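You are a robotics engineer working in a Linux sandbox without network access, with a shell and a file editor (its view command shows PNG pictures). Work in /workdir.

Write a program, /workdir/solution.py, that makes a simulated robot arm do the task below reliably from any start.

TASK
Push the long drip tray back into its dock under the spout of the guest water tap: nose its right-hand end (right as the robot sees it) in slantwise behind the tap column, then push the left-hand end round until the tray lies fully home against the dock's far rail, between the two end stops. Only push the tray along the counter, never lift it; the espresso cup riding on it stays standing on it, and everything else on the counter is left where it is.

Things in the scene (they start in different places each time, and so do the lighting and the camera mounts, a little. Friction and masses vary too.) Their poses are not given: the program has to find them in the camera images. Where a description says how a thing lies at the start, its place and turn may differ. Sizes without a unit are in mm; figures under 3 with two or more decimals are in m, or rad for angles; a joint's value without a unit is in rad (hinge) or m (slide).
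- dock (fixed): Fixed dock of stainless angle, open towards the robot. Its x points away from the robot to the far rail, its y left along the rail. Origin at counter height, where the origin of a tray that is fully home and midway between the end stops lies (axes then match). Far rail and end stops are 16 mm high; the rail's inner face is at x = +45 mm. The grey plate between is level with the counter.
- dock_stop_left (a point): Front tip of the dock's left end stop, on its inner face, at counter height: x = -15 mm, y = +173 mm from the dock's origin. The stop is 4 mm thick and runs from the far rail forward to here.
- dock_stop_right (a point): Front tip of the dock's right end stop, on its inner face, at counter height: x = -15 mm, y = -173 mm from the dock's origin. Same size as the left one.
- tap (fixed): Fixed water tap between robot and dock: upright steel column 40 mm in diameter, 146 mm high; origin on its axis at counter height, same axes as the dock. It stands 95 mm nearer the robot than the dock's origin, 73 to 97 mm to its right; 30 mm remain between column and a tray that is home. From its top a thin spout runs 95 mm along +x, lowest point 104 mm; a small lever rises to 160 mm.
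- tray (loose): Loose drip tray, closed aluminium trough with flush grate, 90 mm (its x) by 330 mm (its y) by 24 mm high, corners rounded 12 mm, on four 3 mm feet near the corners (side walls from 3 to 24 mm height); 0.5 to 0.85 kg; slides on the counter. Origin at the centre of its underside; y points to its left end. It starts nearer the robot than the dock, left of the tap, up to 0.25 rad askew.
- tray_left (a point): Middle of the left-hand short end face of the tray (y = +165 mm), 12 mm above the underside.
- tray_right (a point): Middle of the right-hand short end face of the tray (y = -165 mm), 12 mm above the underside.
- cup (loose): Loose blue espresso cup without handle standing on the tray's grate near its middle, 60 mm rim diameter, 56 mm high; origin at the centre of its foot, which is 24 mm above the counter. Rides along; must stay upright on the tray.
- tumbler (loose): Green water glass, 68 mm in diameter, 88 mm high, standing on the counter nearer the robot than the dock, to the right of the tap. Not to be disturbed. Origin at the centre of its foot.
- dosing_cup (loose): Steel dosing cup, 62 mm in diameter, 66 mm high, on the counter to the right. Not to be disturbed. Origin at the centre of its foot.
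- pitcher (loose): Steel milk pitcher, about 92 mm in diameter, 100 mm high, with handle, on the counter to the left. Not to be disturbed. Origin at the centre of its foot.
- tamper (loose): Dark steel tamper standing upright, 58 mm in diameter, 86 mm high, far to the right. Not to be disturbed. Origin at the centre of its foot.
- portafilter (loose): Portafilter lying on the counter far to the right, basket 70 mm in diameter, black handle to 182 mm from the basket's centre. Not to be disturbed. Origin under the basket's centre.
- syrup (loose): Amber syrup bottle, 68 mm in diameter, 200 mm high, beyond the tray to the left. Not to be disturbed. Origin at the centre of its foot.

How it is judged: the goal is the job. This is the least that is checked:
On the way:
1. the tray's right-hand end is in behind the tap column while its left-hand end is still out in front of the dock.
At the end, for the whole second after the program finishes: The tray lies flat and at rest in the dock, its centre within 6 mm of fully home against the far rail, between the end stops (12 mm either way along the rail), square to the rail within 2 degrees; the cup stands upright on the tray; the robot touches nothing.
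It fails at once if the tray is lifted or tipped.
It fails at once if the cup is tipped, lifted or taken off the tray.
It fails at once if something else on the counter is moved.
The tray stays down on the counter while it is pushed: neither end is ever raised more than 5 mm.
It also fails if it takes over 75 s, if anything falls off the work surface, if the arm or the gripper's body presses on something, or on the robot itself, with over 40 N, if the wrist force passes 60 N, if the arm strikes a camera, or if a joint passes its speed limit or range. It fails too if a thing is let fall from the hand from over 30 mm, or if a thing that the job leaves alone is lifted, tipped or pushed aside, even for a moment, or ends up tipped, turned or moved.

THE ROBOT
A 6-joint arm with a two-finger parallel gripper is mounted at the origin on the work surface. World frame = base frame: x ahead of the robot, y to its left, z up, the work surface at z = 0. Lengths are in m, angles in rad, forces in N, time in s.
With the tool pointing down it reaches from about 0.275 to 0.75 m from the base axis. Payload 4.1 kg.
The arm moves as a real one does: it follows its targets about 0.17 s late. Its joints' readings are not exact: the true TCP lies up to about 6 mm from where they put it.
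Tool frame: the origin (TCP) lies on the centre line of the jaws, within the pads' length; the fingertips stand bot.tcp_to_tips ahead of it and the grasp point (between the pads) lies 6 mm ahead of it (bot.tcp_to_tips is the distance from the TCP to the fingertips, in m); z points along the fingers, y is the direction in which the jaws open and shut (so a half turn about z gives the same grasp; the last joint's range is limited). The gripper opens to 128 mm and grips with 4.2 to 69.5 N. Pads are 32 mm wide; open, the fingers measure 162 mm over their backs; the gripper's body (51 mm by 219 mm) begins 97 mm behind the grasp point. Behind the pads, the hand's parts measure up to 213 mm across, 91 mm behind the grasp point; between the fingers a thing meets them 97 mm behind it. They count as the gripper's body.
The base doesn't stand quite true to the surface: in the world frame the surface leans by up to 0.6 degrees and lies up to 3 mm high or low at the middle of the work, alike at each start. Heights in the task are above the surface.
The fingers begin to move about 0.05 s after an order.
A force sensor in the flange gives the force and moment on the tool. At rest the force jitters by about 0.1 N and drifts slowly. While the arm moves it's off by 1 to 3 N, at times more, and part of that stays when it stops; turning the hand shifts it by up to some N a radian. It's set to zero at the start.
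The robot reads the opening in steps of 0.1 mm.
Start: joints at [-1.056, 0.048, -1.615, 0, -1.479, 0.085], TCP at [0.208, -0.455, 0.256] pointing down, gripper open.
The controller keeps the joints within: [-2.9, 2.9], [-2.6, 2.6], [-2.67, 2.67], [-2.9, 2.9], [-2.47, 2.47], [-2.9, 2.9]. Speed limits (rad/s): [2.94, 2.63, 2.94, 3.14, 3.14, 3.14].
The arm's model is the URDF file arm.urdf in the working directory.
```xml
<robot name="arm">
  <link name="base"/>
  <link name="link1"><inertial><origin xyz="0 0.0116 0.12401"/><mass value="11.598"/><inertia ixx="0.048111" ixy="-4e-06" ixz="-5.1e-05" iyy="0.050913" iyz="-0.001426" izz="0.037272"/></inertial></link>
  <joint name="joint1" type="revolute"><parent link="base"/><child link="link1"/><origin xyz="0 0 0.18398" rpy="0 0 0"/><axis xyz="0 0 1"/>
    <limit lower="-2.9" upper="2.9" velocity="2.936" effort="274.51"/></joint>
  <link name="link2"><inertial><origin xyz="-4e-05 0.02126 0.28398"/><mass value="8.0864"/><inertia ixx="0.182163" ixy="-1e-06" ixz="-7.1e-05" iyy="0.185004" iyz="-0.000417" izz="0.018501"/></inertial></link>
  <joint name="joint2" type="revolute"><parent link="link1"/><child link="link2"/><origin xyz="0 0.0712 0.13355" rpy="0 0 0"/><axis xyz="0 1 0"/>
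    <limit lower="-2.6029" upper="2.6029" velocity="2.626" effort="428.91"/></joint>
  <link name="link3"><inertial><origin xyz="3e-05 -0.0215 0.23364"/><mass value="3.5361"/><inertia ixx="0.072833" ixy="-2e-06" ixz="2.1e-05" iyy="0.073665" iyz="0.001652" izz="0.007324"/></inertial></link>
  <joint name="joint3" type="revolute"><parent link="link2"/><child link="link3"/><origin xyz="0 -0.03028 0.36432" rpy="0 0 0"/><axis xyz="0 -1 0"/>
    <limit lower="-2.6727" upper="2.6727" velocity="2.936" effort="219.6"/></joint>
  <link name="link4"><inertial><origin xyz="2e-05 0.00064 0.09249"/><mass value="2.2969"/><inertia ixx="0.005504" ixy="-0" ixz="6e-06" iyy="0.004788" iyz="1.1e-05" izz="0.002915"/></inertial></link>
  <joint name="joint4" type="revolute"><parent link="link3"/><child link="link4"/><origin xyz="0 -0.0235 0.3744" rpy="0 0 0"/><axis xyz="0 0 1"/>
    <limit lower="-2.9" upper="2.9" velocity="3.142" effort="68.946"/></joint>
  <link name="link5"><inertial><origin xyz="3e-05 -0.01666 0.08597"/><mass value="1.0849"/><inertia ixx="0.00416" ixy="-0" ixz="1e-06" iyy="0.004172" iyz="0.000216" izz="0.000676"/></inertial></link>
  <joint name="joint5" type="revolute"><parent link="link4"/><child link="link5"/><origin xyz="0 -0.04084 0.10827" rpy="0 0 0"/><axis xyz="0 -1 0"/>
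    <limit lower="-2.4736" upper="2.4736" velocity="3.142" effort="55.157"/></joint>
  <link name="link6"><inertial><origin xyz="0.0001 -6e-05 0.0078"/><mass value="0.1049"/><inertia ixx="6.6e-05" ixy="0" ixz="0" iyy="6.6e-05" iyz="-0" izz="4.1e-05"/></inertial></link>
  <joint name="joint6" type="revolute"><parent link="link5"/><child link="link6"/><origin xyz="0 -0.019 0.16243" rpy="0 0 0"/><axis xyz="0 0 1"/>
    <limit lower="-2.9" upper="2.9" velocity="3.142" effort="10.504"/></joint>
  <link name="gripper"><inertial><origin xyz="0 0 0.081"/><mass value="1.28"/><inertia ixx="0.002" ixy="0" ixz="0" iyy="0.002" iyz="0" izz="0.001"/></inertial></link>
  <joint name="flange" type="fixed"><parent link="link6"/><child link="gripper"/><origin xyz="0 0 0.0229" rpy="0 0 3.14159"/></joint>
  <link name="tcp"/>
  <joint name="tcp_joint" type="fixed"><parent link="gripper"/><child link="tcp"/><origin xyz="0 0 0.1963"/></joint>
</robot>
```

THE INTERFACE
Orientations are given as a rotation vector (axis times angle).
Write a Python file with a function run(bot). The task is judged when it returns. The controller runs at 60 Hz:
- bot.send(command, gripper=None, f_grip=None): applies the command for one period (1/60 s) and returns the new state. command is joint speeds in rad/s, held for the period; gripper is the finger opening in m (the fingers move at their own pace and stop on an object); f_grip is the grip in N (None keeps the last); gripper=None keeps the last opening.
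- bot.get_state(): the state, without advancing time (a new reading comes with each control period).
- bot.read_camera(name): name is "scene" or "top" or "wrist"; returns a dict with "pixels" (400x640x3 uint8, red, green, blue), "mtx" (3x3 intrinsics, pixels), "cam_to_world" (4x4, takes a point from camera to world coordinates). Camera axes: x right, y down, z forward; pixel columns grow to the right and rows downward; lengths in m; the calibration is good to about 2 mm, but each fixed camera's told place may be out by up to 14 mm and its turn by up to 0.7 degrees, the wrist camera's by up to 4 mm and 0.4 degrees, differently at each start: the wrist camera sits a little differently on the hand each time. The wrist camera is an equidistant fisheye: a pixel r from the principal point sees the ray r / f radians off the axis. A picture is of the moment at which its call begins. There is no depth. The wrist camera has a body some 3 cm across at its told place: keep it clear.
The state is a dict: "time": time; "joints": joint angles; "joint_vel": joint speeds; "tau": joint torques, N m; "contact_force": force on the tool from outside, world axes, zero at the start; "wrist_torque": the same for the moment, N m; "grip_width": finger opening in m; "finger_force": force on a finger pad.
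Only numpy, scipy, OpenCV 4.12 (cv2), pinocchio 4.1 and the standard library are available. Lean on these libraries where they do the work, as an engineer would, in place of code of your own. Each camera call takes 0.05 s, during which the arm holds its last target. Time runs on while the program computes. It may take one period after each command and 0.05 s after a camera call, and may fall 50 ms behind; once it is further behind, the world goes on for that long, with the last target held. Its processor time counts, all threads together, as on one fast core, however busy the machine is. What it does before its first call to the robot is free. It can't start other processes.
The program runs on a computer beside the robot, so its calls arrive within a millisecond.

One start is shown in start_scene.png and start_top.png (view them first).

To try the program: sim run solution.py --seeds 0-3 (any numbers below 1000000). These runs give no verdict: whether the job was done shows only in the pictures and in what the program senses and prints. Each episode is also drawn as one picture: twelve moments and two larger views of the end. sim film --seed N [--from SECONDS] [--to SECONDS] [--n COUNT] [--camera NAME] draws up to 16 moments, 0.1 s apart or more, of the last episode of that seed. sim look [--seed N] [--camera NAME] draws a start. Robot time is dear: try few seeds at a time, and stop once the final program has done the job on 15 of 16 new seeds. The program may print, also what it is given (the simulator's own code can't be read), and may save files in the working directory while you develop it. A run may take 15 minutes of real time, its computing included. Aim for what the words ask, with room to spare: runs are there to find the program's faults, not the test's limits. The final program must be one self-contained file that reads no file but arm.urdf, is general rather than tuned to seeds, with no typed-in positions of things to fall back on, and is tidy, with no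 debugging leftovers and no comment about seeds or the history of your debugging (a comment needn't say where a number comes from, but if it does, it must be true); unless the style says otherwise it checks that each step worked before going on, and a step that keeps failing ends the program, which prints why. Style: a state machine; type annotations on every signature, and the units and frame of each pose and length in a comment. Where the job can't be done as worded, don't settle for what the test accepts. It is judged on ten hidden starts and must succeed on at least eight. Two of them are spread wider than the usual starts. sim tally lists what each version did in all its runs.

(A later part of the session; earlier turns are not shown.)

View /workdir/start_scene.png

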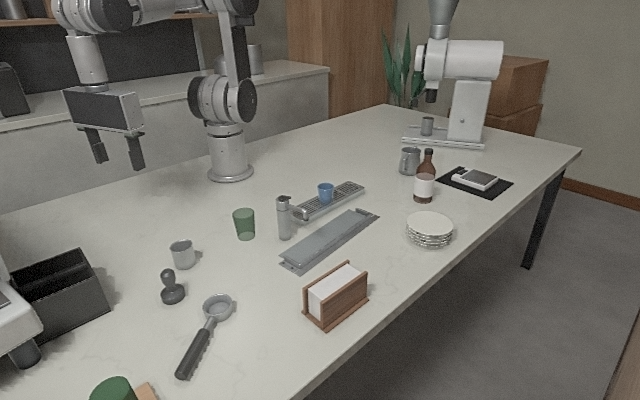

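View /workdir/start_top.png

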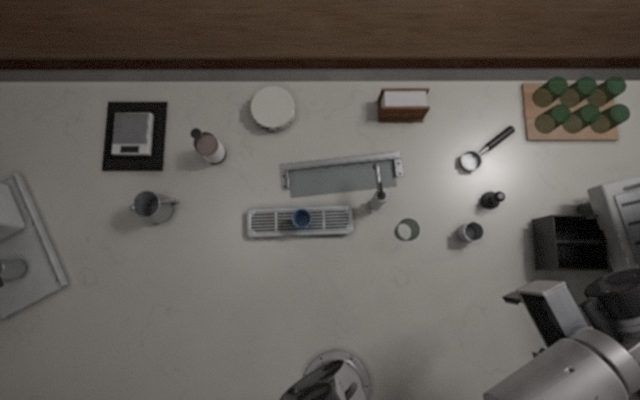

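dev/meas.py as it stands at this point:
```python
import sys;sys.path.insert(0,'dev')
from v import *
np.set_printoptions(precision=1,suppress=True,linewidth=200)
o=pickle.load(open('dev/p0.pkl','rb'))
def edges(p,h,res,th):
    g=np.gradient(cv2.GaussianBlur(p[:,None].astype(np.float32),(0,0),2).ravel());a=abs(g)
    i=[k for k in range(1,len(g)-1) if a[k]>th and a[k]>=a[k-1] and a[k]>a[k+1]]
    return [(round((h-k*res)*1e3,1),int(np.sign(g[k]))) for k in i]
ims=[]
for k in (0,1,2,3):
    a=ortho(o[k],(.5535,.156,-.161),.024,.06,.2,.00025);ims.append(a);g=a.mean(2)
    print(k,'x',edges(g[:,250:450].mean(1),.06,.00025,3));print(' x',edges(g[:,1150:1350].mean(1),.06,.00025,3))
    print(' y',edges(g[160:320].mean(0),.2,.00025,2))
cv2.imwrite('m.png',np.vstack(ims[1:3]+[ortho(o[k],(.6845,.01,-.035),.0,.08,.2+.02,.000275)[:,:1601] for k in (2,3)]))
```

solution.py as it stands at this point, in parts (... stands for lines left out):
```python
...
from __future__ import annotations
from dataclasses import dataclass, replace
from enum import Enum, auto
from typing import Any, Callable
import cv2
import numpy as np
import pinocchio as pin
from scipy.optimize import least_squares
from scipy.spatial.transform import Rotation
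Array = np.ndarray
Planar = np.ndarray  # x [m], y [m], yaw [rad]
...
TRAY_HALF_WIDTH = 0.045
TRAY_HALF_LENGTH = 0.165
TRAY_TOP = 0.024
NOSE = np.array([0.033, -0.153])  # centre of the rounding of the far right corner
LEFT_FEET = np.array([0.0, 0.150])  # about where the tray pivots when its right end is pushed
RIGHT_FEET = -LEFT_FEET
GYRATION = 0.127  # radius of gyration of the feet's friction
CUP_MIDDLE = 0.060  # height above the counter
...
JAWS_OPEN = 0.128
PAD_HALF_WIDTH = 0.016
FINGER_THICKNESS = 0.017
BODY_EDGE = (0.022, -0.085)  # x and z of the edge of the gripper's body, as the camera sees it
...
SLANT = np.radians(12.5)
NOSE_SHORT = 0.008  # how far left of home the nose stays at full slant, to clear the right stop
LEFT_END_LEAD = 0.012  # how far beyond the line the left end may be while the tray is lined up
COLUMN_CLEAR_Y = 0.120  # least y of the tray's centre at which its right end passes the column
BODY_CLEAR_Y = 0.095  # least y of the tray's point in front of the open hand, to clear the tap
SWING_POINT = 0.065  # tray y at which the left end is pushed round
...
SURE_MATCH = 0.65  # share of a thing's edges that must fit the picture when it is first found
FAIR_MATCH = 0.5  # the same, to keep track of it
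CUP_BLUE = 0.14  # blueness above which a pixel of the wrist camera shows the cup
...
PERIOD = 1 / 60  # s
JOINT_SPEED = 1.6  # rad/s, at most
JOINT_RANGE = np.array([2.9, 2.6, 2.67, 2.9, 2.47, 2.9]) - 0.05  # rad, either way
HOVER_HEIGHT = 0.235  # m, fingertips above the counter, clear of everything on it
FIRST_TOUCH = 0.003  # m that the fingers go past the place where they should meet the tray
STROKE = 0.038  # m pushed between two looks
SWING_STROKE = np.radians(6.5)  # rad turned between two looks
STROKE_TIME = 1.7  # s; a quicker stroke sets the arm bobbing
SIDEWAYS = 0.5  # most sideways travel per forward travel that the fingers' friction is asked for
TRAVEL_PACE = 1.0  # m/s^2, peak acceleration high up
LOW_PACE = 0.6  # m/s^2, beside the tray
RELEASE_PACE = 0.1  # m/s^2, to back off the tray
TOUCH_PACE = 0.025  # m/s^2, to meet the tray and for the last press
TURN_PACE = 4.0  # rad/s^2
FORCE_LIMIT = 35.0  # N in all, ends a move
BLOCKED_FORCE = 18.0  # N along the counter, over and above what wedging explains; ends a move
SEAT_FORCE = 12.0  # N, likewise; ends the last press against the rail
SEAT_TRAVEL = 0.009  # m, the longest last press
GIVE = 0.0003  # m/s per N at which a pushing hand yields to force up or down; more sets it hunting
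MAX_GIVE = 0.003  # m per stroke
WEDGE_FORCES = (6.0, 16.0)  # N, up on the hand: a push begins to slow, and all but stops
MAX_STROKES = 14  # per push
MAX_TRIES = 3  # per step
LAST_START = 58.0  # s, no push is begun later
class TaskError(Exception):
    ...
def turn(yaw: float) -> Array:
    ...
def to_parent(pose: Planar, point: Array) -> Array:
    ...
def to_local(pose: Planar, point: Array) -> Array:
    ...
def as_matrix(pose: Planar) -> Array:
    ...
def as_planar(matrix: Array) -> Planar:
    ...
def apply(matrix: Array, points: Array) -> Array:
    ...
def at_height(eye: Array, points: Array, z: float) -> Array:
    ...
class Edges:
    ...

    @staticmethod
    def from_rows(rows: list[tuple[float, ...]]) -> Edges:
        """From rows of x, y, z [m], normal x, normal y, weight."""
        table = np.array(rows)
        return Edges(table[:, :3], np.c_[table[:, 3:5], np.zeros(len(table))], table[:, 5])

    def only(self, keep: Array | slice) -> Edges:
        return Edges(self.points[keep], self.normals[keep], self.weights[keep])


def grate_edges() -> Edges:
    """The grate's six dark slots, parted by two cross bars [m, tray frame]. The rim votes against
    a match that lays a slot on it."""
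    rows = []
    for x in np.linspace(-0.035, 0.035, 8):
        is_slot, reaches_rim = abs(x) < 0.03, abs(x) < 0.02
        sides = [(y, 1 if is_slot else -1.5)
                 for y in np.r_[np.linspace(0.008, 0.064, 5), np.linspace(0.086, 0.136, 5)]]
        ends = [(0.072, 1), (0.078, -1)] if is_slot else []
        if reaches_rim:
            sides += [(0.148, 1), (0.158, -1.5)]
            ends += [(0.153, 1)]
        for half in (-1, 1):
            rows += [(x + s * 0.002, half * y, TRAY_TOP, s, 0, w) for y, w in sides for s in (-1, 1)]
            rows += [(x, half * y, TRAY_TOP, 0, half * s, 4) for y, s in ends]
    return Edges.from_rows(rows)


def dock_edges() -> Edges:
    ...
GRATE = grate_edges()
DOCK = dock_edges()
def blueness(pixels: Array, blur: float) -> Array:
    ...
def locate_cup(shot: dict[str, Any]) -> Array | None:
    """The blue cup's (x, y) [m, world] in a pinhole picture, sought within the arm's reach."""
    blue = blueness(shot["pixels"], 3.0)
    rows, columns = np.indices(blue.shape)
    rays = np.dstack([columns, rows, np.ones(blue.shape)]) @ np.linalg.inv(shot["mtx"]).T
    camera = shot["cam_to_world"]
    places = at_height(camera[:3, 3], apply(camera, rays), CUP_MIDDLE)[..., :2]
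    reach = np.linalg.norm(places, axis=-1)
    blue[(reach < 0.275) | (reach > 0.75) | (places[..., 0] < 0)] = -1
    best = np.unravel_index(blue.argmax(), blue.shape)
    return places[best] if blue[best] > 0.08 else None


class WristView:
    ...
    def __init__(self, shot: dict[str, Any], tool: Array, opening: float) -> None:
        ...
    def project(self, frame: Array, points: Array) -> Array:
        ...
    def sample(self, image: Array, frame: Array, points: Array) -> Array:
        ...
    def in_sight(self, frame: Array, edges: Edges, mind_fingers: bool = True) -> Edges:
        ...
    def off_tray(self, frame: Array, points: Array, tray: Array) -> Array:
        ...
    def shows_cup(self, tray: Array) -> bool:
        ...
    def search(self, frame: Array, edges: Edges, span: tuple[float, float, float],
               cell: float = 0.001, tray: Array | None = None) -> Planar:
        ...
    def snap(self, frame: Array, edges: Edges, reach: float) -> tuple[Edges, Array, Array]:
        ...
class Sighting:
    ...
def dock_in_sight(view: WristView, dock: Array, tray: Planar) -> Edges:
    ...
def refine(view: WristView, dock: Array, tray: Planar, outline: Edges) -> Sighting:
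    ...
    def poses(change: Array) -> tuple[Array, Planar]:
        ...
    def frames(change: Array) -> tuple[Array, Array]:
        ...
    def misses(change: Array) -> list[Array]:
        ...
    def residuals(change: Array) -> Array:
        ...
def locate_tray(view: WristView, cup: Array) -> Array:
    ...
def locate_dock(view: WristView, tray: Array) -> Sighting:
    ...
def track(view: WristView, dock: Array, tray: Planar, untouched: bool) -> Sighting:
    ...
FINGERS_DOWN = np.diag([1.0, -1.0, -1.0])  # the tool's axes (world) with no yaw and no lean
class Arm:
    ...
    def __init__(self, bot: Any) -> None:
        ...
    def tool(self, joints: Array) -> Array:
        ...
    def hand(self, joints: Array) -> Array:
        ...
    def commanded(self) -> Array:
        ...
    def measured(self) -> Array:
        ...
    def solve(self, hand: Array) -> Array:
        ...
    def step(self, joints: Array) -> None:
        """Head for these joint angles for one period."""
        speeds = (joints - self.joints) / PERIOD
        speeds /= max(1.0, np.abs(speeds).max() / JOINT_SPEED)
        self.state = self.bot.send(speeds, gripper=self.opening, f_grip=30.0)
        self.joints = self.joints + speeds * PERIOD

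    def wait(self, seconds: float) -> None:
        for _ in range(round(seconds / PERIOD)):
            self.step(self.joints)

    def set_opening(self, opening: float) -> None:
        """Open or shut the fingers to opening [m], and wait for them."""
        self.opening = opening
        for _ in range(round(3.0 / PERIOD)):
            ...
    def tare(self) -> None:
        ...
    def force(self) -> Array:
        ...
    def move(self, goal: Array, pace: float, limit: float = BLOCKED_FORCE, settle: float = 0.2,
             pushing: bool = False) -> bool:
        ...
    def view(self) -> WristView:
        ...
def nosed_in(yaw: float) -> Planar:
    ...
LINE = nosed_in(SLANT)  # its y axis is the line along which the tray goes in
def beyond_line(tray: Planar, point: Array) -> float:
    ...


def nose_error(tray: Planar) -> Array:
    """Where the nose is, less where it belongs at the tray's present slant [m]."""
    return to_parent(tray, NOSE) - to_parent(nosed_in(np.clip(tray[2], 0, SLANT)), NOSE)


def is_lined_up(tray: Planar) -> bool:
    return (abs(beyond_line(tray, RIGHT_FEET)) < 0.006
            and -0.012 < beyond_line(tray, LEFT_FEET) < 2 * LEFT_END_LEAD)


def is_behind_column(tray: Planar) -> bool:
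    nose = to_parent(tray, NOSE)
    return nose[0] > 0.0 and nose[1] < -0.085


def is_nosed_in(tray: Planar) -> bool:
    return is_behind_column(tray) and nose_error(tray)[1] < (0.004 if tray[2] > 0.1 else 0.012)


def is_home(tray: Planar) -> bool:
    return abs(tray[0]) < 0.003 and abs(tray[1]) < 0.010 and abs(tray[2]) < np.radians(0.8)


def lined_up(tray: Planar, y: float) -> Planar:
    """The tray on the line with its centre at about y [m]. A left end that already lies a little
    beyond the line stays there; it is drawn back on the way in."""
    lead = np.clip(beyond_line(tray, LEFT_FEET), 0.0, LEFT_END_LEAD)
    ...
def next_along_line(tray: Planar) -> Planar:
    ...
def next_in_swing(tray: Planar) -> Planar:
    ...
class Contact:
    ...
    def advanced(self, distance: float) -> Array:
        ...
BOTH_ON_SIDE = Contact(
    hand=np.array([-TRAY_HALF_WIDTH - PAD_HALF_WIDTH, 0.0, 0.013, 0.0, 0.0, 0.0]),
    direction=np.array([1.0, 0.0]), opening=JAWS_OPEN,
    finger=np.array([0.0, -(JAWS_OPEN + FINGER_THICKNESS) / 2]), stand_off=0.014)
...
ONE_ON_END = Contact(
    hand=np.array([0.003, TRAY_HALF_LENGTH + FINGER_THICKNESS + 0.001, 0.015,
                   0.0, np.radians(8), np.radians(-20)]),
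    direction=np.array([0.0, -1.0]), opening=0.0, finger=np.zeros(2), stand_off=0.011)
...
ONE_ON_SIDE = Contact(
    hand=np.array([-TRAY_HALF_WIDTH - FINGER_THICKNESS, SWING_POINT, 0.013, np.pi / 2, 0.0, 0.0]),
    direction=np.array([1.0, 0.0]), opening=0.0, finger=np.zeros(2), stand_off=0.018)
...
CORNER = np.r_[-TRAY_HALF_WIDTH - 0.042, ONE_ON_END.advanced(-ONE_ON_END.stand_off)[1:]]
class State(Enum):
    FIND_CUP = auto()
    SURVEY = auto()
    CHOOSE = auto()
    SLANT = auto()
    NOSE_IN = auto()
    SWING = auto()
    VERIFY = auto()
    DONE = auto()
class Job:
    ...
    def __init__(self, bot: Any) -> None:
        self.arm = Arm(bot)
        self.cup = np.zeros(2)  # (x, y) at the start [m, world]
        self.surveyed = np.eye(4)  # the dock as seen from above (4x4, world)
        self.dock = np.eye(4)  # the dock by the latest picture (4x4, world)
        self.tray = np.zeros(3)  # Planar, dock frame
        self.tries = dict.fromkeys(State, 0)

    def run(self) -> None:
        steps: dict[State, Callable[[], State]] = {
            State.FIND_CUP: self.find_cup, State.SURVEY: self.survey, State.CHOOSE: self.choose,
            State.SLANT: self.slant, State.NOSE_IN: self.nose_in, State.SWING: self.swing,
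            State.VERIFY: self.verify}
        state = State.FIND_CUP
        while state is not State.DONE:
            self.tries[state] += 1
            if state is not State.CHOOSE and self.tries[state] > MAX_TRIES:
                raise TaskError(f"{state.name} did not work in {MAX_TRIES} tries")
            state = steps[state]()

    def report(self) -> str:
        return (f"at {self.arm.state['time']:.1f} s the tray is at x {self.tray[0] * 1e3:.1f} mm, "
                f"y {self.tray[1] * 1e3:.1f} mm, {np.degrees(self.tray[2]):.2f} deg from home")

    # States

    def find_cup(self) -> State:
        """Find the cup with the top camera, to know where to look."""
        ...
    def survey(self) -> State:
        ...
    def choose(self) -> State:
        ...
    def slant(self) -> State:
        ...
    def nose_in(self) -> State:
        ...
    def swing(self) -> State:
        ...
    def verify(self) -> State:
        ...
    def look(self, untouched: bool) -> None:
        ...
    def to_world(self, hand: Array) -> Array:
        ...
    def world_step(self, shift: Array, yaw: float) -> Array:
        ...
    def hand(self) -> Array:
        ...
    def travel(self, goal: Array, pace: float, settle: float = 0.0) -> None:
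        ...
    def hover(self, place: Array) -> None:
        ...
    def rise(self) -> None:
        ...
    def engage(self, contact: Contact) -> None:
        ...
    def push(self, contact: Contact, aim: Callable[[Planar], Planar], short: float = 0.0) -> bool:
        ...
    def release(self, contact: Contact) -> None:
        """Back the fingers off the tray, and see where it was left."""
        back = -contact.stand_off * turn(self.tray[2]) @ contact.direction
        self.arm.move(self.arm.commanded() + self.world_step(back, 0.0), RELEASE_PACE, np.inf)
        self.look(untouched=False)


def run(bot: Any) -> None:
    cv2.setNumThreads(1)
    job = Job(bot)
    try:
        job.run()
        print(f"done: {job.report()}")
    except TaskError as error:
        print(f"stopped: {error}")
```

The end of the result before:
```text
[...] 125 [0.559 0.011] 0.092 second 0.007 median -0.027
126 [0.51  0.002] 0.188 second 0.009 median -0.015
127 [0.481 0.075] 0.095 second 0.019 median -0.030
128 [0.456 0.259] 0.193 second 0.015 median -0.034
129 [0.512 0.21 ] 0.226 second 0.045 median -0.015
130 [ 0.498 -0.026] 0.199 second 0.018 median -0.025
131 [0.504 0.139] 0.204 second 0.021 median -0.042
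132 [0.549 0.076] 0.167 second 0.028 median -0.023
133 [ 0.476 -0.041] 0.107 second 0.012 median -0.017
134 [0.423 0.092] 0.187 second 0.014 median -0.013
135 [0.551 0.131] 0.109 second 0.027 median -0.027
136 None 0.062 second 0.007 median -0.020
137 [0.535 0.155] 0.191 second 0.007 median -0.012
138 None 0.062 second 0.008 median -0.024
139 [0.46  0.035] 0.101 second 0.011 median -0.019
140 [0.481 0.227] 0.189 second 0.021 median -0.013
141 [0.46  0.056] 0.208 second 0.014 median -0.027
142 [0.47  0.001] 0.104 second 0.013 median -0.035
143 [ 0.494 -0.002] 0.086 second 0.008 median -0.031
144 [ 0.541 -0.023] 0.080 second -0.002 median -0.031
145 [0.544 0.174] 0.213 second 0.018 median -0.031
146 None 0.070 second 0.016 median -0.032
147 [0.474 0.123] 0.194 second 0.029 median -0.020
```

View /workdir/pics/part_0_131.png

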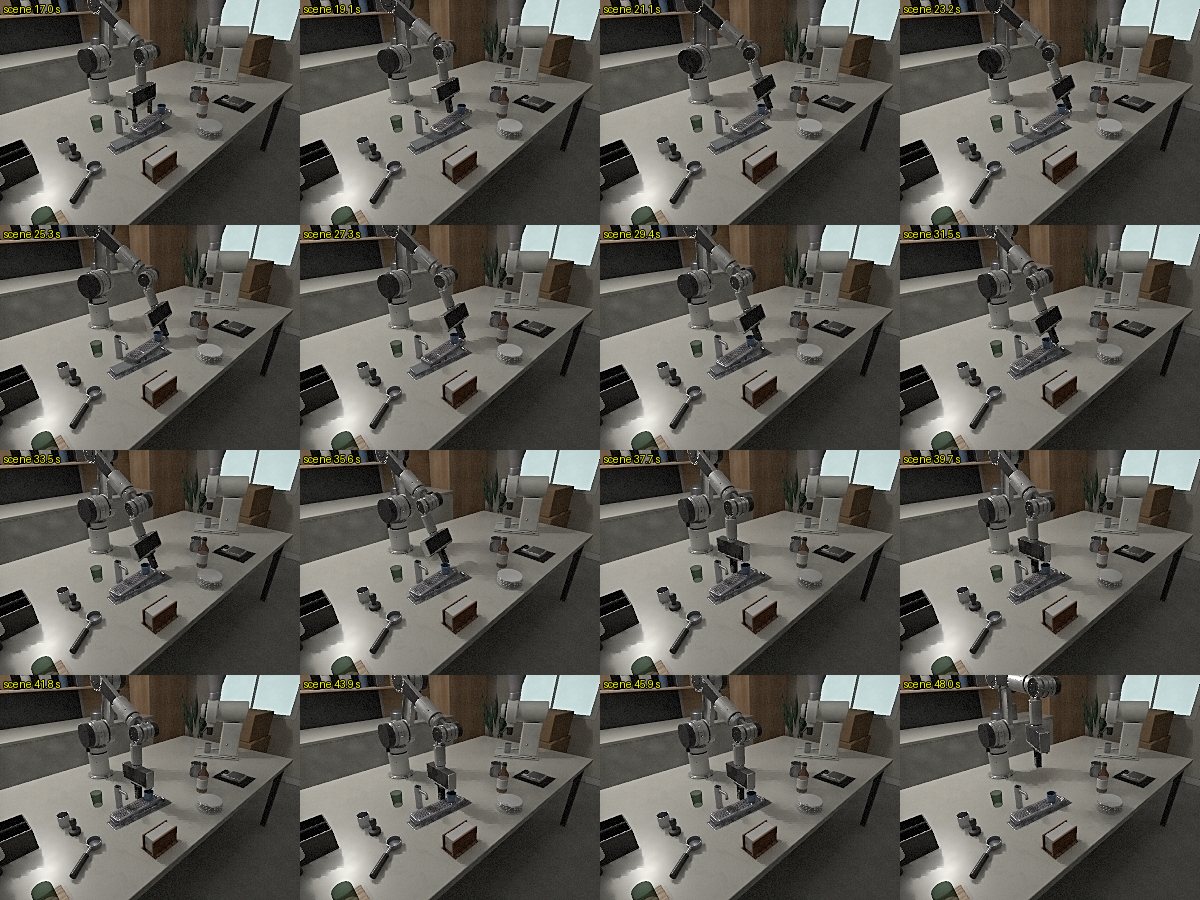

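```bash
cd /workdir; python3 - <<'E'
exec(open('dev/ed.py').read())
R('''    """The blue cup's (x, y) [m, world] in a pinhole picture, sought within the arm's reach."""
    blue = blueness(shot["pixels"], 3.0)
''','''    """The cup's (x, y) [m, world] in a pinhole picture: the spot within the arm's reach that is
    bluest against its surroundings."""
    blue = blueness(shot["pixels"], 4.0)
    blue -= cv2.GaussianBlur(blue, (0, 0), 15.0)
''')
R("blue[best] > 0.08","blue[best] > 0.03")
R('''            rows += [(x + s * 0.002, half * y, TRAY_TOP, s, 0, w) for y, w in sides for s in (-1, 1)]''','''            rows += [(x + s * 0.002, half * y, TRAY_TOP, s, 0, weight)
                     for y, weight in sides for s in (-1, 1)]''')
save()
E
python3 - <<'E'
import sys,pickle;sys.path[:0]=['.']
from solution import *
np.set_printoptions(precision=3,suppress=True,linewidth=200)
c=pickle.load(open('dev/p0.pkl','rb'))['top'];r=[]
for i,f in enumerate(open('dev/looks.txt')):
    c['pixels']=cv2.imread(f.strip())[...,::-1].copy();p=locate_cup(c);b=blueness(c['pixels'],4.);b-=cv2.GaussianBlur(b,(0,0),15.)
    rows,cols=np.indices(b.shape);rays=np.dstack([cols,rows,np.ones(b.shape)])@np.linalg.inv(c['mtx']).T;P=at_height(c['cam_to_world'][:3,3],apply(c['cam_to_world'],rays),.06)[...,:2];R=np.linalg.norm(P,axis=-1);b[(R<.275)|(R>.75)|(P[...,0]<0)]=-1
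    m=b.max();v,u=np.unravel_index(b.argmax(),b.shape);cv2.circle(b,(int(u),int(v)),16,-1,-1);v2,u2=np.unravel_index(b.argmax(),b.shape)
    r.append([100+i,*p,m,b.max(),b.max()/m,*P[v2,u2]])
r=np.array(r);print(r[np.argsort(-r[:,5])][:12]);print(r.min(0),r.max(0))
E
for s in $(seq 100 129) 136 138 144 146 143 142; do sim look --seed $s --camera wrist; done | awk '{print $2}' > dev/wl.txt; python3 -c "
import cv2,numpy as np
im=[cv2.resize(cv2.imread(f.strip()),None,fx=.5,fy=.5,interpolation=cv2.INTER_AREA) for f in open('dev/wl.txt')]
cv2.imwrite('m.png',np.vstack([np.hstack(im[i:i+6]) for i in range(0,36,6)]))"
```

View /workdir/m.png

```text
[[146.      0.497   0.035   0.058   0.033   0.567   0.416  -0.435]
 [135.      0.544   0.134   0.087   0.038   0.437   0.447  -0.473]
 [122.      0.532  -0.044   0.058   0.024   0.409   0.654  -0.341]
 [121.      0.506   0.032   0.064   0.024   0.377   0.643  -0.272]
 [136.      0.474  -0.087   0.052   0.019   0.365   0.54   -0.483]
 [142.      0.467   0.004   0.093   0.032   0.341   0.404  -0.468]
 [107.      0.497   0.035   0.136   0.046   0.338   0.432  -0.457]
 [100.      0.565   0.218   0.054   0.017   0.313   0.204  -0.697]
 [110.      0.48    0.136   0.153   0.047   0.31    0.56    0.484]
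 [127.      0.487   0.075   0.086   0.024   0.284   0.419  -0.45 ]
 [138.      0.529   0.134   0.057   0.016   0.281   0.705  -0.116]
 [144.      0.535  -0.023   0.072   0.019   0.27    0.44   -0.439]]
[100.      0.42   -0.087   0.052   0.013   0.094   0.165  -0.73 ] [147.      0.617   0.256   0.169   0.047   0.567   0.705   0.553]
```

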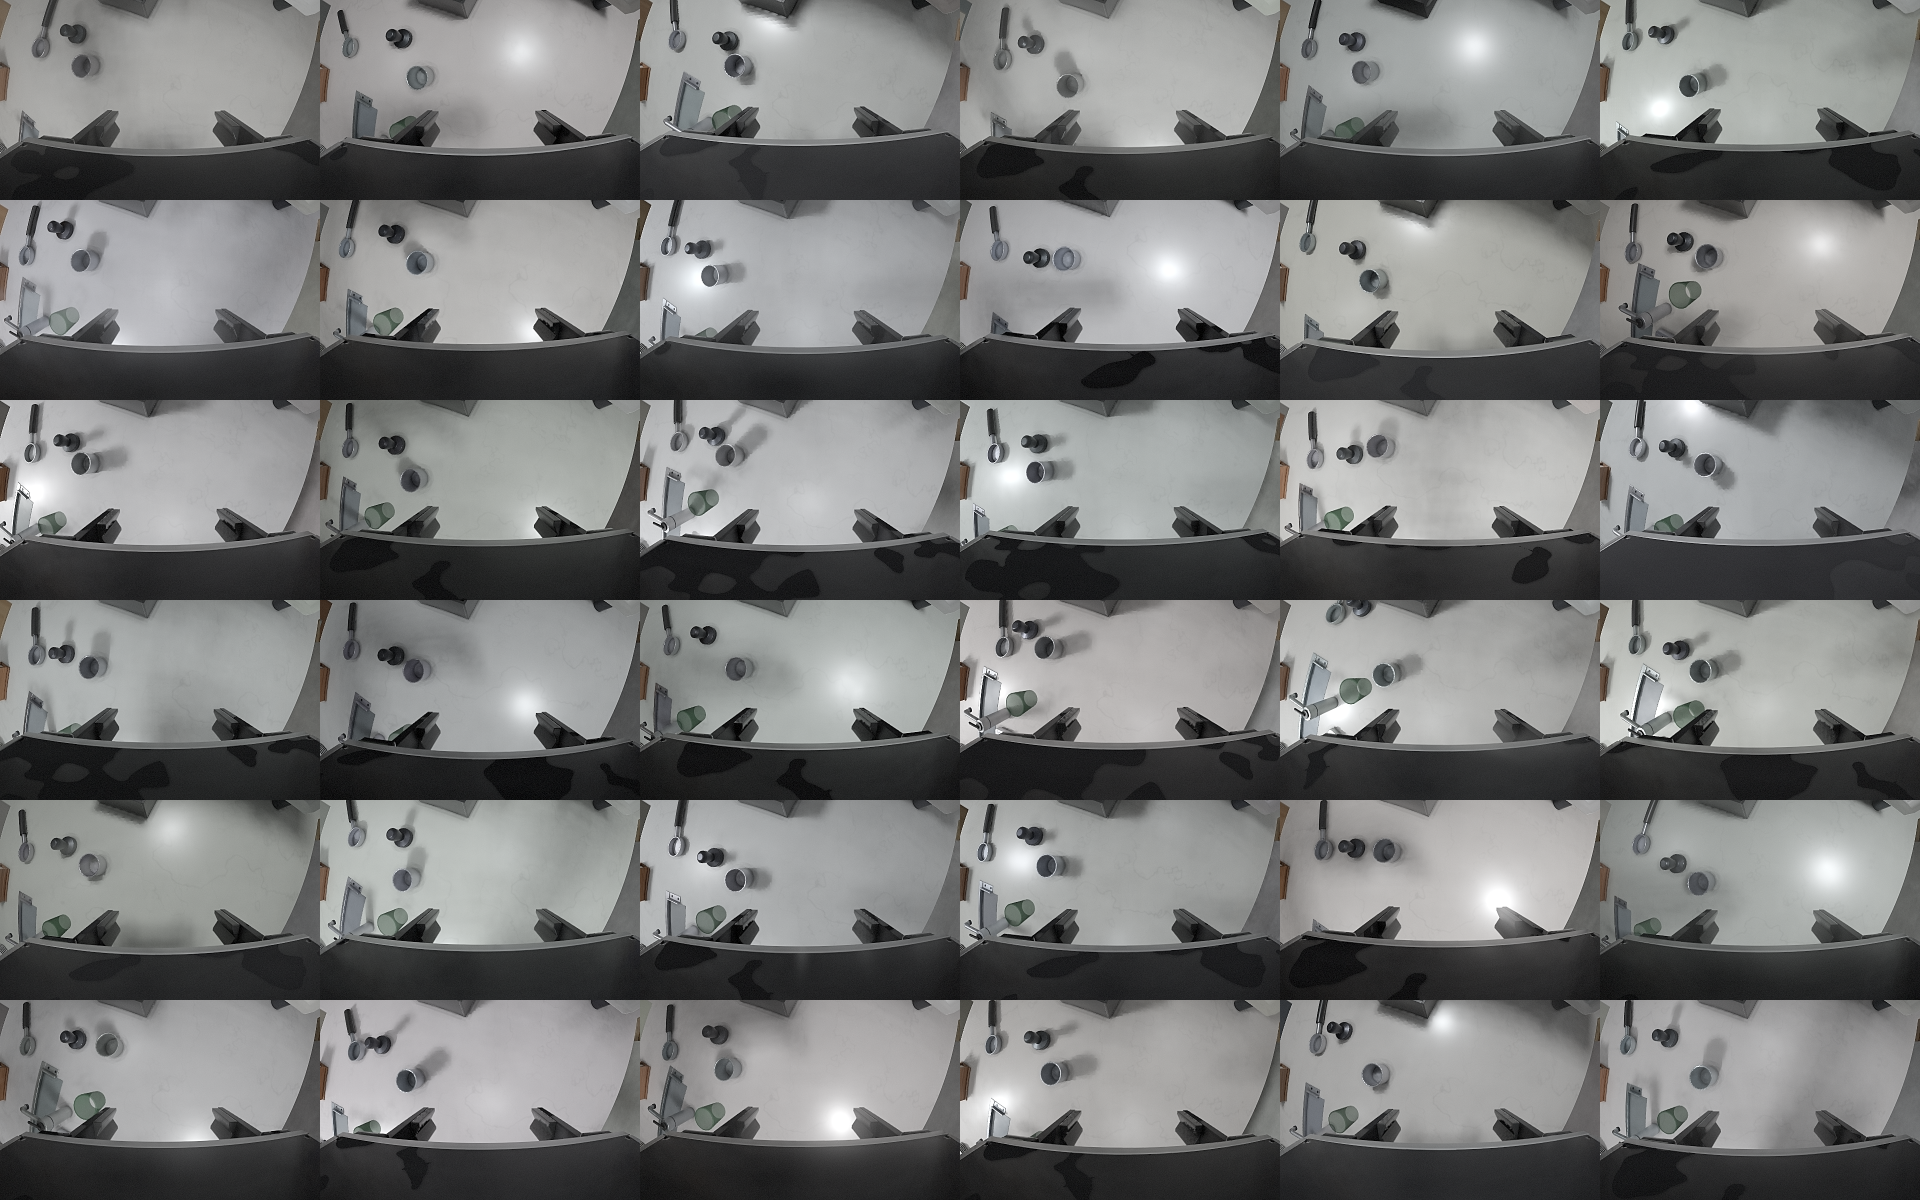

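```bash
cd /workdir; cat solution.py dev/tail.py > dev/logged.py; for s in 100 124 112; do sim run dev/logged.py --seeds $s; done
```

```text
seed 100: ran (51.19 s, 1.69 s of it while the program computed)
  peaks (forces smoothed over 0.04 s; joint_speed as a share of its limit): {'wrist_N': 25.6, 'joint_speed': 0.55}
  printed:
    at 5.5 s the tray is at x -120.2 mm, y 168.4 mm, 13.85 deg from home
       8.4 tray -120.4  167.6 13.95 | L -52.9 R -45.3 | hand  -73.8    6.6 z 47.5  -0.2 | dd  0.3  2.5 -0.2  0.08 | m 1.00 0.96 F 7.1 z 3.1 -2.2
       9.5 tray -120.4  167.7 13.98 | L -52.9 R -45.2 | hand  -75.0    7.3 z 13.0   0.0 | dd  0.1  2.8  0.4  0.04 | m 1.00 0.96 F 1.4 z 2.1 -0.8
      11.9 tray -119.8  167.7 13.84 | L -52.0 R -44.9 | hand  -59.1    7.8 z 13.6   0.1 | dd  0.1  2.7 -0.1  0.06 | m 1.00 0.97 F 6.7 z 4.9 -2.6
      13.9 tray  -93.0  162.2 13.02 | L -24.9 R -22.2 | hand  -59.1    7.8 z 13.8   0.2 | dd -0.0  2.2  0.1  0.03 | m 0.98 0.95 F 6.6 z 3.3 -2.4
      15.9 tray  -67.2  156.2 12.26 | L   1.0 R  -0.3 | hand  -59.1    7.7 z 13.9   0.2 | dd  0.1  1.8  0.7  0.13 | m 0.90 0.97 F 6.4 z 2.4 -1.5
      17.1 tray  -67.2  156.1 12.30 | L   0.9 R  -0.2 | hand  -72.7    7.6 z 14.0   0.2 | dd -0.1  1.9  0.6  0.09 | m 1.00 0.97 F 3.4 z 1.2 -1.5
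    at 17.1 s the tray is at x -67.2 mm, y 156.1 mm, 12.30 deg from home
      20.8 tray  -67.0  156.2 12.32 | L   1.1 R   0.1 | hand    2.7  193.0 z 15.1   0.1 | dd -0.7  2.7  0.3  0.04 | m 0.99 0.91 F 2.5 z 2.2 -1.1
      23.0 tray  -66.6  154.7 12.29 | L   1.2 R   0.1 | hand    3.1  181.9 z 15.2   0.0 | dd -0.8  2.6  0.5  0.04 | m 0.97 0.93 F 3.4 z 0.7 -2.3
      25.0 tray  -58.6  117.9 12.63 | L   0.2 R   0.8 | hand    3.2  181.7 z 15.0  -0.2 | dd -0.4  2.7  0.9  0.13 | m 0.86 0.95 F 5.0 z 1.1 -1.4
      26.9 tray  -50.3   80.9 12.69 | L   0.1 R   1.1 | hand    3.2  181.5 z 14.6  -0.2 | dd -0.4  2.7  1.2  0.17 | m 0.80 0.95 F 5.8 z 1.4 -1.6
      28.9 tray  -42.1   44.2 12.76 | L  -0.0 R   1.3 | hand    3.2  181.5 z 14.7  -0.3 | dd -0.4  2.3  1.0  0.18 | m 0.87 0.96 F 5.3 z 1.2 -1.5
      30.9 tray  -33.6    7.3 12.83 | L   0.1 R   1.8 | hand    3.3  181.5 z 14.5  -0.3 | dd -0.6  2.1  0.9  0.17 | m 0.94 0.95 F 5.5 z 0.8 -0.7
      32.7 tray  -32.9   -3.2 12.35 | L  -0.3 R  -1.0 | hand    3.1  181.7 z 14.8   0.1 | dd -0.4  2.1  0.6  0.17 | m 0.77 0.95 F 5.2 z 0.8 -1.0
      33.8 tray  -33.0   -3.4 12.36 | L  -0.4 R  -1.1 | hand    2.8  192.5 z 14.7   0.1 | dd -0.2  2.2  0.4  0.19 | m 0.71 0.95 F 5.0 z 1.0 -0.9
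    at 33.8 s the tray is at x -33.0 mm, y -3.4 mm, 12.36 deg from home
      37.0 tray  -32.9   -3.3 12.40 | L  -0.4 R  -1.0 | hand  -79.9   68.2 z 12.7  89.9 | dd  0.5 -0.9  1.1  0.17 | m 0.93 1.00 F 7.1 z 1.4 -2.4
      39.7 tray  -33.0   -3.3 12.41 | L  -0.5 R  -1.0 | hand  -60.1   65.2 z 13.4  90.0 | dd  0.7 -1.0  0.9  0.19 | m 0.93 1.00 F 7.0 z 3.7 -1.1
      41.7 tray  -16.1   -1.3  5.82 | L  33.6 R  -1.3 | hand  -60.2   65.3 z 13.6  90.1 | dd  0.5 -1.0  0.8  0.17 | m 0.88 1.00 F 9.6 z 5.0 -3.4
      43.6 tray   -1.5    0.3  0.27 | L  62.6 R  -1.0 | hand  -60.1   65.5 z 13.6  89.7 | dd  0.1 -1.2  1.2  0.18 | m 0.90 0.97 F 6.6 z 4.1 -2.1
      46.4 tray   -0.6    0.1 -0.07 | L  64.2 R  -1.0 | hand  -77.5   65.2 z 13.8  90.0 | dd  0.0 -1.1  1.3  0.17 | m 0.93 1.00 F 22.5 z 12.8 -1.3
    at 46.4 s the tray is at x -0.6 mm, y 0.1 mm, -0.07 deg from home
      49.8 tray   -1.0   -0.8 -0.03 | L  63.6 R  -1.5 | hand  -88.3   28.4 z232.3   7.1 | dd  0.3 -0.1 -0.2  0.08 | m 0.95 0.91 F 6.3 z 1.8 -3.4
    done: at 49.8 s the tray is at x -1.0 mm, y -0.8 mm, -0.03 deg from home
    dev/l_41487.pkl
seed 100 drawn, picture: /workdir/pics/film_15_100.png
1 run
seed 124: ran (51.07 s, 1.23 s of it while the program computed)
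  peaks (forces smoothed over 0.04 s; joint_speed as a share of its limit): {'wrist_N': 24.62, 'joint_speed': 0.55}
  printed:
    at 5.1 s the tray is at x -126.2 mm, y 160.3 mm, -1.04 deg from home
       8.0 tray -127.2  159.2 -1.02 | L -22.5 R -92.6 | hand  -73.4  -39.2 z 48.3  -0.2 | dd  0.7  3.8 -0.9  0.17 | m 1.00 0.89 F 5.9 z 2.3 -1.5
       9.1 tray -127.4  159.1 -0.98 | L -22.8 R -92.7 | hand  -74.8  -37.3 z 13.6   0.0 | dd  0.6  4.0 -1.1  0.12 | m 1.00 0.96 F 1.1 z 1.1 -2.0
      11.5 tray -126.3  159.0 -0.75 | L -22.3 R -91.1 | hand  -59.6  -36.8 z 13.5  -0.3 | dd  0.5  4.0 -1.2  0.16 | m 1.00 0.97 F 8.2 z 6.7 -2.5
      13.4 tray -103.8  151.5  3.91 | L -14.0 R -58.8 | hand  -59.6  -36.9 z 13.6  -0.2 | dd  0.1  3.6 -0.9  0.13 | m 0.86 0.97 F 6.4 z 3.4 -3.1
      15.4 tray  -83.7  144.2  8.51 | L  -7.9 R -28.8 | hand  -59.6  -37.1 z 13.8  -0.3 | dd -0.2  2.3 -0.6  0.09 | m 0.71 0.97 F 7.1 z 4.5 -2.5
      17.4 tray  -63.0  138.6 12.70 | L   0.2 R   1.2 | hand  -59.6  -37.4 z 13.7  -0.3 | dd -0.5  1.6  0.3  0.14 | m 0.86 0.96 F 6.7 z 3.6 -2.5
      18.6 tray  -63.1  138.4 12.76 | L  -0.2 R   1.1 | hand  -73.3  -37.3 z 13.9  -0.3 | dd -0.4  1.8 -0.1  0.11 | m 0.81 0.98 F 4.0 z 0.5 -1.6
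    at 18.6 s the tray is at x -63.1 mm, y 138.4 mm, 12.76 deg from home
      22.5 tray  -63.1  139.5 12.84 | L  -0.2 R   1.6 | hand   -0.0  193.5 z 15.0   0.0 | dd  2.0  2.1 -1.1  0.02 | m 0.87 0.92 F 2.3 z 2.4 -1.0
      24.7 tray  -62.5  137.2 12.72 | L   0.3 R   1.4 | hand    2.7  182.3 z 15.1   0.1 | dd  1.8  2.1 -0.9  0.04 | m 0.83 0.94 F 5.3 z 0.9 -1.2
      26.7 tray  -52.9  100.4 12.95 | L   1.1 R   3.4 | hand    2.8  182.1 z 14.9  -0.5 | dd  1.6  2.4 -0.3  0.16 | m 0.83 0.94 F 6.4 z 1.5 -1.9
      28.6 tray  -45.3   63.5 13.26 | L  -0.3 R   3.7 | hand    3.0  181.4 z 13.6  -0.9 | dd  1.4  2.7  1.2  0.28 | m 0.77 0.88 F 7.4 z 3.8 0.0
      30.6 tray  -35.9   27.0 13.04 | L   1.5 R   4.4 | hand    3.0  181.6 z 14.9  -0.6 | dd  1.3  1.9  0.7  0.33 | m 0.80 0.89 F 6.9 z 2.1 -2.8
      32.6 tray  -33.7   -2.4 12.40 | L  -1.0 R  -1.5 | hand    2.9  181.5 z 15.0   0.1 | dd  1.0  1.6  0.7  0.31 | m 0.67 0.86 F 7.5 z 2.7 -0.2
      33.7 tray  -33.8   -2.9 12.38 | L  -1.2 R  -1.8 | hand    3.5  192.4 z 15.7   0.2 | dd  1.2  1.9  0.4  0.30 | m 0.71 0.94 F 6.3 z 1.0 -0.4
    at 33.7 s the tray is at x -33.8 mm, y -2.9 mm, 12.38 deg from home
      36.9 tray  -33.0   -3.4 12.50 | L  -0.8 R  -0.8 | hand  -78.7   66.9 z 13.5  89.9 | dd -0.2 -0.0 -0.0  0.17 | m 0.89 0.81 F 5.7 z 1.9 -1.6
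      39.5 tray  -33.1   -3.3 12.44 | L  -0.7 R  -1.0 | hand  -60.7   65.2 z 13.4  90.0 | dd  0.1 -0.2 -0.1  0.22 | m 0.93 0.82 F 7.9 z 5.5 -1.0
      41.5 tray  -15.9   -0.7  5.63 | L  34.4 R  -1.5 | hand  -60.7   65.0 z 13.6  90.3 | dd  0.1 -0.4 -0.1  0.25 | m 0.93 0.79 F 8.1 z 3.0 -3.4
      43.4 tray   -1.8    0.3  0.32 | L  62.1 R  -1.2 | hand  -60.6   65.1 z 13.5  89.7 | dd -0.0 -0.5  0.1  0.21 | m 0.87 0.89 F 9.2 z 5.3 -3.3
      46.2 tray   -0.6    0.1 -0.15 | L  64.5 R  -1.2 | hand  -78.0   64.7 z 13.6  90.2 | dd -0.2 -0.5  0.5  0.21 | m 0.84 0.82 F 22.6 z 13.0 -2.6
    at 46.2 s the tray is at x -0.6 mm, y 0.1 mm, -0.15 deg from home
      49.7 tray   -1.0   -0.1 -0.02 | L  63.7 R  -1.3 | hand  -88.9   28.9 z232.8  -3.9 | dd  0.4 -0.2  0.1  0.11 | m 0.86 0.96 F 5.3 z 2.2 -2.9
    done: at 49.7 s the tray is at x -1.0 mm, y -0.1 mm, -0.02 deg from home
    dev/l_44793.pkl
seed 124 drawn, picture: /workdir/pics/film_16_124.png
1 run
seed 112: ran (51.01 s, 1.19 s of it while the program computed)
  peaks (forces smoothed over 0.04 s; joint_speed as a share of its limit): {'wrist_N': 26.24, 'joint_speed': 0.53}
  printed:
    at 5.0 s the tray is at x -132.4 mm, y 156.0 mm, -7.60 deg from home
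       8.0 tray -133.8  154.9 -7.56 | L -13.5 R -116.4 | hand  -73.5  -30.3 z 47.7  -0.2 | dd  1.9  3.1 -0.7  0.14 | m 1.00 0.86 F 3.9 z 2.9 -3.7
       9.1 tray -133.8  155.4 -7.47 | L -13.6 R -116.0 | hand  -74.9  -29.9 z 13.0  -0.0 | dd  1.7  3.0 -0.2  0.07 | m 1.00 0.94 F 1.5 z 0.9 -1.1
      11.5 tray -129.5  154.3 -7.28 | L -10.1 R -111.6 | hand  -62.4  -28.9 z 13.7  -0.2 | dd  1.6  3.2 -0.5  0.13 | m 1.00 0.86 F 8.8 z 5.1 -2.3
      13.4 tray -105.4  146.2 -0.51 | L  -5.4 R -72.9 | hand  -62.5  -28.8 z 13.8  -0.2 | dd  1.4  3.0 -0.4  0.11 | m 0.89 0.85 F 8.3 z 4.3 -2.7
      15.4 tray  -82.9  136.8  6.22 | L  -2.8 R -35.6 | hand  -62.5  -28.8 z 14.1  -0.2 | dd  1.0  2.1 -0.2  0.05 | m 0.74 0.85 F 7.1 z 4.0 -2.6
      17.4 tray  -61.1  129.7 12.62 | L   0.2 R   0.9 | hand  -62.5  -29.0 z 14.3  -0.2 | dd  0.8  1.9  0.6  0.11 | m 0.91 0.85 F 7.2 z 3.6 -1.8
      18.6 tray  -61.2  129.7 12.64 | L   0.1 R   0.9 | hand  -76.2  -29.3 z 14.6  -0.2 | dd  0.9  2.0  0.6  0.10 | m 0.98 0.85 F 3.4 z 1.0 -1.9
    at 18.6 s the tray is at x -61.2 mm, y 129.7 mm, 12.64 deg from home
      22.5 tray  -61.4  130.7 12.66 | L   0.1 R   1.0 | hand    1.2  193.8 z 14.1   0.1 | dd  2.1  1.4  1.3  0.04 | m 0.86 0.84 F 2.6 z 1.5 -1.7
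      24.7 tray  -60.1  126.1 12.60 | L   0.5 R   1.0 | hand    2.8  184.6 z 15.4   0.0 | dd  2.2  1.7  1.4  0.08 | m 0.83 0.84 F 4.2 z 1.3 -2.1
      26.7 tray  -51.5   90.1 12.75 | L   0.7 R   2.0 | hand    2.9  184.0 z 15.6  -0.4 | dd  2.4  1.5  1.6  0.24 | m 0.80 0.91 F 5.4 z 1.2 -1.2
      28.6 tray  -43.1   52.5 12.99 | L   0.2 R   2.8 | hand    2.9  184.6 z 15.4  -0.5 | dd  2.0  1.4  1.6  0.24 | m 0.88 0.84 F 5.9 z 1.6 -0.8
      30.6 tray  -34.8   15.6 12.95 | L   0.3 R   2.7 | hand    3.0  184.5 z 15.2  -0.5 | dd  1.7  1.2  1.6  0.26 | m 0.69 0.84 F 5.9 z 1.1 -0.9
      32.6 tray  -33.1   -3.9 12.24 | L  -0.3 R  -1.7 | hand    2.7  184.6 z 15.2   0.2 | dd  1.6  1.9  1.4  0.25 | m 0.68 0.83 F 6.2 z 1.4 -1.0
      33.7 tray  -33.2   -3.9 12.25 | L  -0.4 R  -1.7 | hand    3.1  195.6 z 16.1   0.3 | dd  1.7  1.9  1.3  0.22 | m 0.68 0.91 F 5.7 z 1.4 0.0
    at 33.7 s the tray is at x -33.2 mm, y -3.9 mm, 12.25 deg from home
      36.9 tray  -32.6   -3.7 12.41 | L  -0.2 R  -0.7 | hand  -79.0   61.8 z 13.3  89.8 | dd  0.3  5.0  1.1  0.22 | m 0.83 0.85 F 4.5 z 2.2 -2.6
      39.6 tray  -29.7   -2.7 11.45 | L   5.3 R  -0.2 | hand  -63.0   64.0 z 13.5  91.0 | dd -0.1  4.7  1.2  0.18 | m 0.88 0.85 F 13.0 z 9.2 -2.5
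      41.5 tray  -14.9    0.0  5.31 | L  36.4 R  -1.2 | hand  -62.7   64.3 z 13.2  89.6 | dd  0.3  4.0  1.5  0.23 | m 0.80 0.84 F 10.8 z 6.7 -3.0
      43.5 tray   -1.8    1.4  0.29 | L  62.5 R  -1.0 | hand  -62.7   63.1 z 13.1  89.7 | dd  0.3  3.7  1.7  0.20 | m 0.77 0.74 F 9.2 z 4.2 -2.6
      46.3 tray   -0.3    1.2 -0.02 | L  64.7 R  -0.3 | hand  -80.1   62.9 z 13.2  90.1 | dd  0.2  3.8  1.9  0.20 | m 0.85 0.76 F 24.2 z 12.6 -2.6
    at 46.3 s the tray is at x -0.3 mm, y 1.2 mm, -0.02 deg from home
      49.6 tray    0.0   -0.4 -0.21 | L  65.1 R  -0.9 | hand  -89.8   33.0 z231.0   7.1 | dd -0.2  0.1  0.1  0.19 | m 0.91 0.90 F 3.5 z 2.2 -3.3
    done: at 49.7 s the tray is at x 0.0 mm, y -0.4 mm, -0.21 deg from home
    dev/l_65780.pkl
seed 112 drawn, picture: /workdir/pics/film_17_112.png
1 run
```

```bash
cd /workdir; python3 - <<'E'
exec(open('dev/ed.py').read())
R("def is_lined_up(tray: Planar) -> bool:\n",'def is_lined_up(tray: Planar) -> bool:\n    """Whether both ends lie near enough to the line [m] to pass column and left stop."""\n')
R("def is_behind_column(tray: Planar) -> bool:\n",'def is_behind_column(tray: Planar) -> bool:\n    """Whether the nose has come into the gap between column and rail [m]."""\n')
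R("def is_nosed_in(tray: Planar) -> bool:\n",'def is_nosed_in(tray: Planar) -> bool:\n    """Whether the nose is far enough right [m] for the left end to pass inside the left stop."""\n')
R("def is_home(tray: Planar) -> bool:\n",'def is_home(tray: Planar) -> bool:\n    """Whether the tray lies against the rail, between the stops [m], and square [rad]."""\n')
R("    def only(self, keep: Array | slice) -> Edges:\n",'    def only(self, keep: Array | slice) -> Edges:\n        """The samples picked by keep."""\n')
R("    def wait(self, seconds: float) -> None:\n",'    def wait(self, seconds: float) -> None:\n        """Hold still."""\n')
R("    def run(self) -> None:\n",'    def run(self) -> None:\n        """Go from state to state until done; a step that keeps failing raises TaskError."""\n')
R("    def report(self) -> str:\n",'    def report(self) -> str:\n        """The tray\'s pose (dock frame) in words."""\n')
R("def run(bot: Any) -> None:\n",'def run(bot: Any) -> None:\n    """Do the task, and print how it ended."""\n')
R('''"""Where the nose is, less where it belongs at the tray's present slant [m]."""''','''"""Where the nose is, less where it belongs at the tray's present slant (x, y) [m]."""''')
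save()
E
sed -n 300,405p solution.py; awk 'length>100{print FNR}' solution.py; sim run solution.py --seeds 2000-2003
```

```text
        """Seek each edge within reach [m] along its normal. Returns the edges found, their pixels
        and their normals in the picture."""
        step = 0.00025
        offsets = np.arange(-reach, reach + step / 2, step)
        lines = edges.points[:, None] + offsets[:, None] * edges.normals[:, None]
        profiles = cv2.GaussianBlur(self.sample(self.shade, frame, lines), (7, 1), 1.5)
        rise = np.gradient(profiles, axis=1) / step
        peak = rise.argmax(axis=1)
        found = (peak > 1) & (peak < len(offsets) - 2) & (rise.max(axis=1) > 20)
        edges, rise, peak = edges.only(found), rise[found], peak[found]
        before, top, after = (rise[np.arange(len(peak)), peak + k] for k in (-1, 0, 1))
        offset = offsets[peak] + step * (after - before) / (2 * (2 * top - before - after) + 1e-9)
        points = edges.points + offset[:, None] * edges.normals
        pixels = self.project(frame, points)
        along = self.project(frame, points + step * np.cross([0, 0, 1], edges.normals)) - pixels
        across = along[:, ::-1] * [1, -1] / np.linalg.norm(along, axis=1, keepdims=True)
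        return edges, pixels, across


@dataclass
class Sighting:
    """Where dock and tray are, by one picture."""
    dock: Array  # 4x4, world
    tray: Planar  # dock frame
    dock_match: float  # weighted share of the edges in sight that fit
    tray_match: float


def dock_in_sight(view: WristView, dock: Array, tray: Planar) -> Edges:
    """The edges of the dock (4x4, world) that are seen from steeply enough above, and that neither
    the hand nor the tray (dock frame) hides."""
    edges = view.in_sight(dock, DOCK)
    eye = np.linalg.solve(dock, view.camera)[:3, 3]
    steep = np.linalg.norm((edges.points - eye)[:, :2], axis=1) < 1.15 * eye[2]
    return edges.only(steep & view.off_tray(dock, edges.points, dock @ as_matrix(tray)))


def refine(view: WristView, dock: Array, tray: Planar, outline: Edges) -> Sighting:
    """Fit dock (4x4, world) and tray (dock frame), both known to 2 mm, to the picture, by the
    tray's grate and the given outline of the dock.

    The dock's pose is free in all six ways, about the camera, and so takes up the errors of the
    camera's told pose and the counter's lean.
    """
    spread = np.array([0.003] * 3 + [0.005] * 3 + [0.01, 0.01, 0.05])  # m and rad, expected
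    dock_in_camera = np.linalg.solve(view.camera, dock)

    def poses(change: Array) -> tuple[Array, Planar]:
        change = change * spread
        return view.camera @ pin.exp6(change[:6]).homogeneous @ dock_in_camera, tray + change[6:]

    def frames(change: Array) -> tuple[Array, Array]:
        new_dock, new_tray = poses(change)
        return new_dock, new_dock @ as_matrix(new_tray)

    def misses(change: Array) -> list[Array]:
        return [np.sum((view.project(frame, edges.points) - pixels) * across, axis=1)
                for frame, (edges, pixels, across) in zip(frames(change), snapped)]

    def residuals(change: Array) -> Array:
        miss = np.concatenate(misses(change))
        return np.r_[0.5 * miss / (1 + (miss / 0.7) ** 2) ** 0.4, 0.5 * change]

    models = [outline, view.in_sight(dock @ as_matrix(tray), GRATE)]
    models = [model.only(model.weights > 0) for model in models]
    if len(models[1].points) < 30:
        return Sighting(dock, tray, 0.0, 0.0)
    change = np.zeros(9)
    for reach in (0.004, 0.0025):
        snapped = [view.snap(frame, model, reach) if len(model.points)
                   else (model, np.zeros((0, 2)), np.zeros((0, 2)))
                   for frame, model in zip(frames(change), models)]
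        change = least_squares(residuals, change, ftol=1e-3, max_nfev=10).x
    matches = [found[0].weights[np.abs(miss) < 1.0].sum() / max(model.weights.sum(), 1.0)
               for miss, found, model in zip(misses(change), snapped, models)]
    return Sighting(*poses(change), *matches)


def locate_tray(view: WristView, cup: Array) -> Array:
    """The tray (4x4, world) under the cup (x, y) [m, world]."""
    guess = as_matrix(np.r_[cup, 0.0])
    return guess @ as_matrix(view.search(guess, GRATE, (0.04, 0.15, 0.6)))


def locate_dock(view: WristView, tray: Array) -> Sighting:
    """The dock, sought beyond and to the right of the tray (4x4, world)."""
    dock = as_matrix(np.r_[tray[:2, 3] + [0.15, -0.15], 0.0])
    dock = dock @ as_matrix(view.search(dock, DOCK, (0.12, 0.18, 0.45), cell=0.002, tray=tray))
    dock = dock @ as_matrix(view.search(dock, DOCK, (0.008, 0.05, 0.025), tray=tray))
    return track(view, dock, as_planar(np.linalg.solve(dock, tray)), untouched=False)


def track(view: WristView, dock: Array, tray: Planar, untouched: bool) -> Sighting:
    """Find dock (4x4, world) and tray (dock frame) again near where they are expected.

    The camera's error changes as the hand moves. An untouched tray shows by how much, and so
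    where the dock must appear. If too little of the dock shows, it is left at that place.
    """
    expected = dock @ as_matrix(tray)
    grate = view.in_sight(expected, GRATE, mind_fingers=False)
    found = expected @ as_matrix(view.search(expected, grate, (0.018, 0.018, 0.07)))
    if untouched:
        dock = as_matrix(np.r_[found[:2, 3] - expected[:2, 3], 0.0]) @ dock
    tray = as_planar(np.linalg.solve(dock, found))
    outline = dock_in_sight(view, dock, tray)
    shifted = dock @ as_matrix(view.search(dock, outline, (0.008, 0.008, 0.0)))
seed 2000: ran (51.14 s, 1.52 s of it while the program computed)
  peaks (forces smoothed over 0.04 s; joint_speed as a share of its limit): {'wrist_N': 23.64, 'joint_speed': 0.55}
  printed:
    at 5.2 s the tray is at x -129.9 mm, y 163.5 mm, -6.30 deg from home
    at 18.7 s the tray is at x -62.6 mm, y 138.3 mm, 12.40 deg from home
    at 33.8 s the tray is at x -32.8 mm, y -3.0 mm, 12.31 deg from home
    at 46.3 s the tray is at x -0.6 mm, y -0.2 mm, -0.14 deg from home
    done: at 49.8 s the tray is at x -0.4 mm, y -0.6 mm, 0.13 deg from home
seed 2001: ran (48.98 s, 1.25 s of it while the program computed)
  peaks (forces smoothed over 0.04 s; joint_speed as a share of its limit): {'wrist_N': 24.16, 'joint_speed': 0.53}
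  printed:
    at 4.9 s the tray is at x -122.3 mm, y 153.2 mm, 13.94 deg from home
    at 16.5 s the tray is at x -63.0 mm, y 139.1 mm, 12.32 deg from home
    at 31.4 s the tray is at x -32.7 mm, y -2.6 mm, 12.47 deg from home
    at 44.1 s the tray is at x 0.1 mm, y -0.5 mm, 0.04 deg from home
    done: at 47.6 s the tray is at x 0.0 mm, y -1.2 mm, -0.01 deg from home
seed 2002: ran (51.71 s, 1.34 s of it while the program computed)
  peaks (forces smoothed over 0.04 s; joint_speed as a share of its limit): {'wrist_N': 23.65, 'joint_speed': 0.55}
  printed:
    at 5.1 s the tray is at x -134.7 mm, y 174.5 mm, 12.78 deg from home
    at 16.8 s the tray is at x -67.6 mm, y 161.5 mm, 12.19 deg from home
    at 33.8 s the tray is at x -32.8 mm, y -3.5 mm, 12.46 deg from home
    at 46.9 s the tray is at x -0.5 mm, y 0.3 mm, -0.10 deg from home
    done: at 50.4 s the tray is at x -0.5 mm, y -0.5 mm, -0.08 deg from home
seed 2003: ran (51.54 s, 1.36 s of it while the program computed)
  peaks (forces smoothed over 0.04 s; joint_speed as a share of its limit): {'wrist_N': 22.26, 'joint_speed': 0.54}
  printed:
    at 4.8 s the tray is at x -133.4 mm, y 153.2 mm, -8.30 deg from home
    at 18.3 s the tray is at x -59.3 mm, y 126.3 mm, 12.22 deg from home
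    at 33.3 s the tray is at x -32.6 mm, y -3.5 mm, 12.48 deg from home
    at 46.7 s the tray is at x -0.0 mm, y 0.2 mm, 0.06 deg from home
    done: at 50.2 s the tray is at x -0.7 mm, y -1.2 mm, 0.07 deg from home
seed 2000 drawn, picture: /workdir/pics/film_21_2000.png
seed 2001 drawn, picture: /workdir/pics/film_21_2001.png
seed 2002 drawn, picture: /workdir/pics/film_21_2002.png
seed 2003 drawn, picture: /workdir/pics/film_21_2003.png
4 run
```

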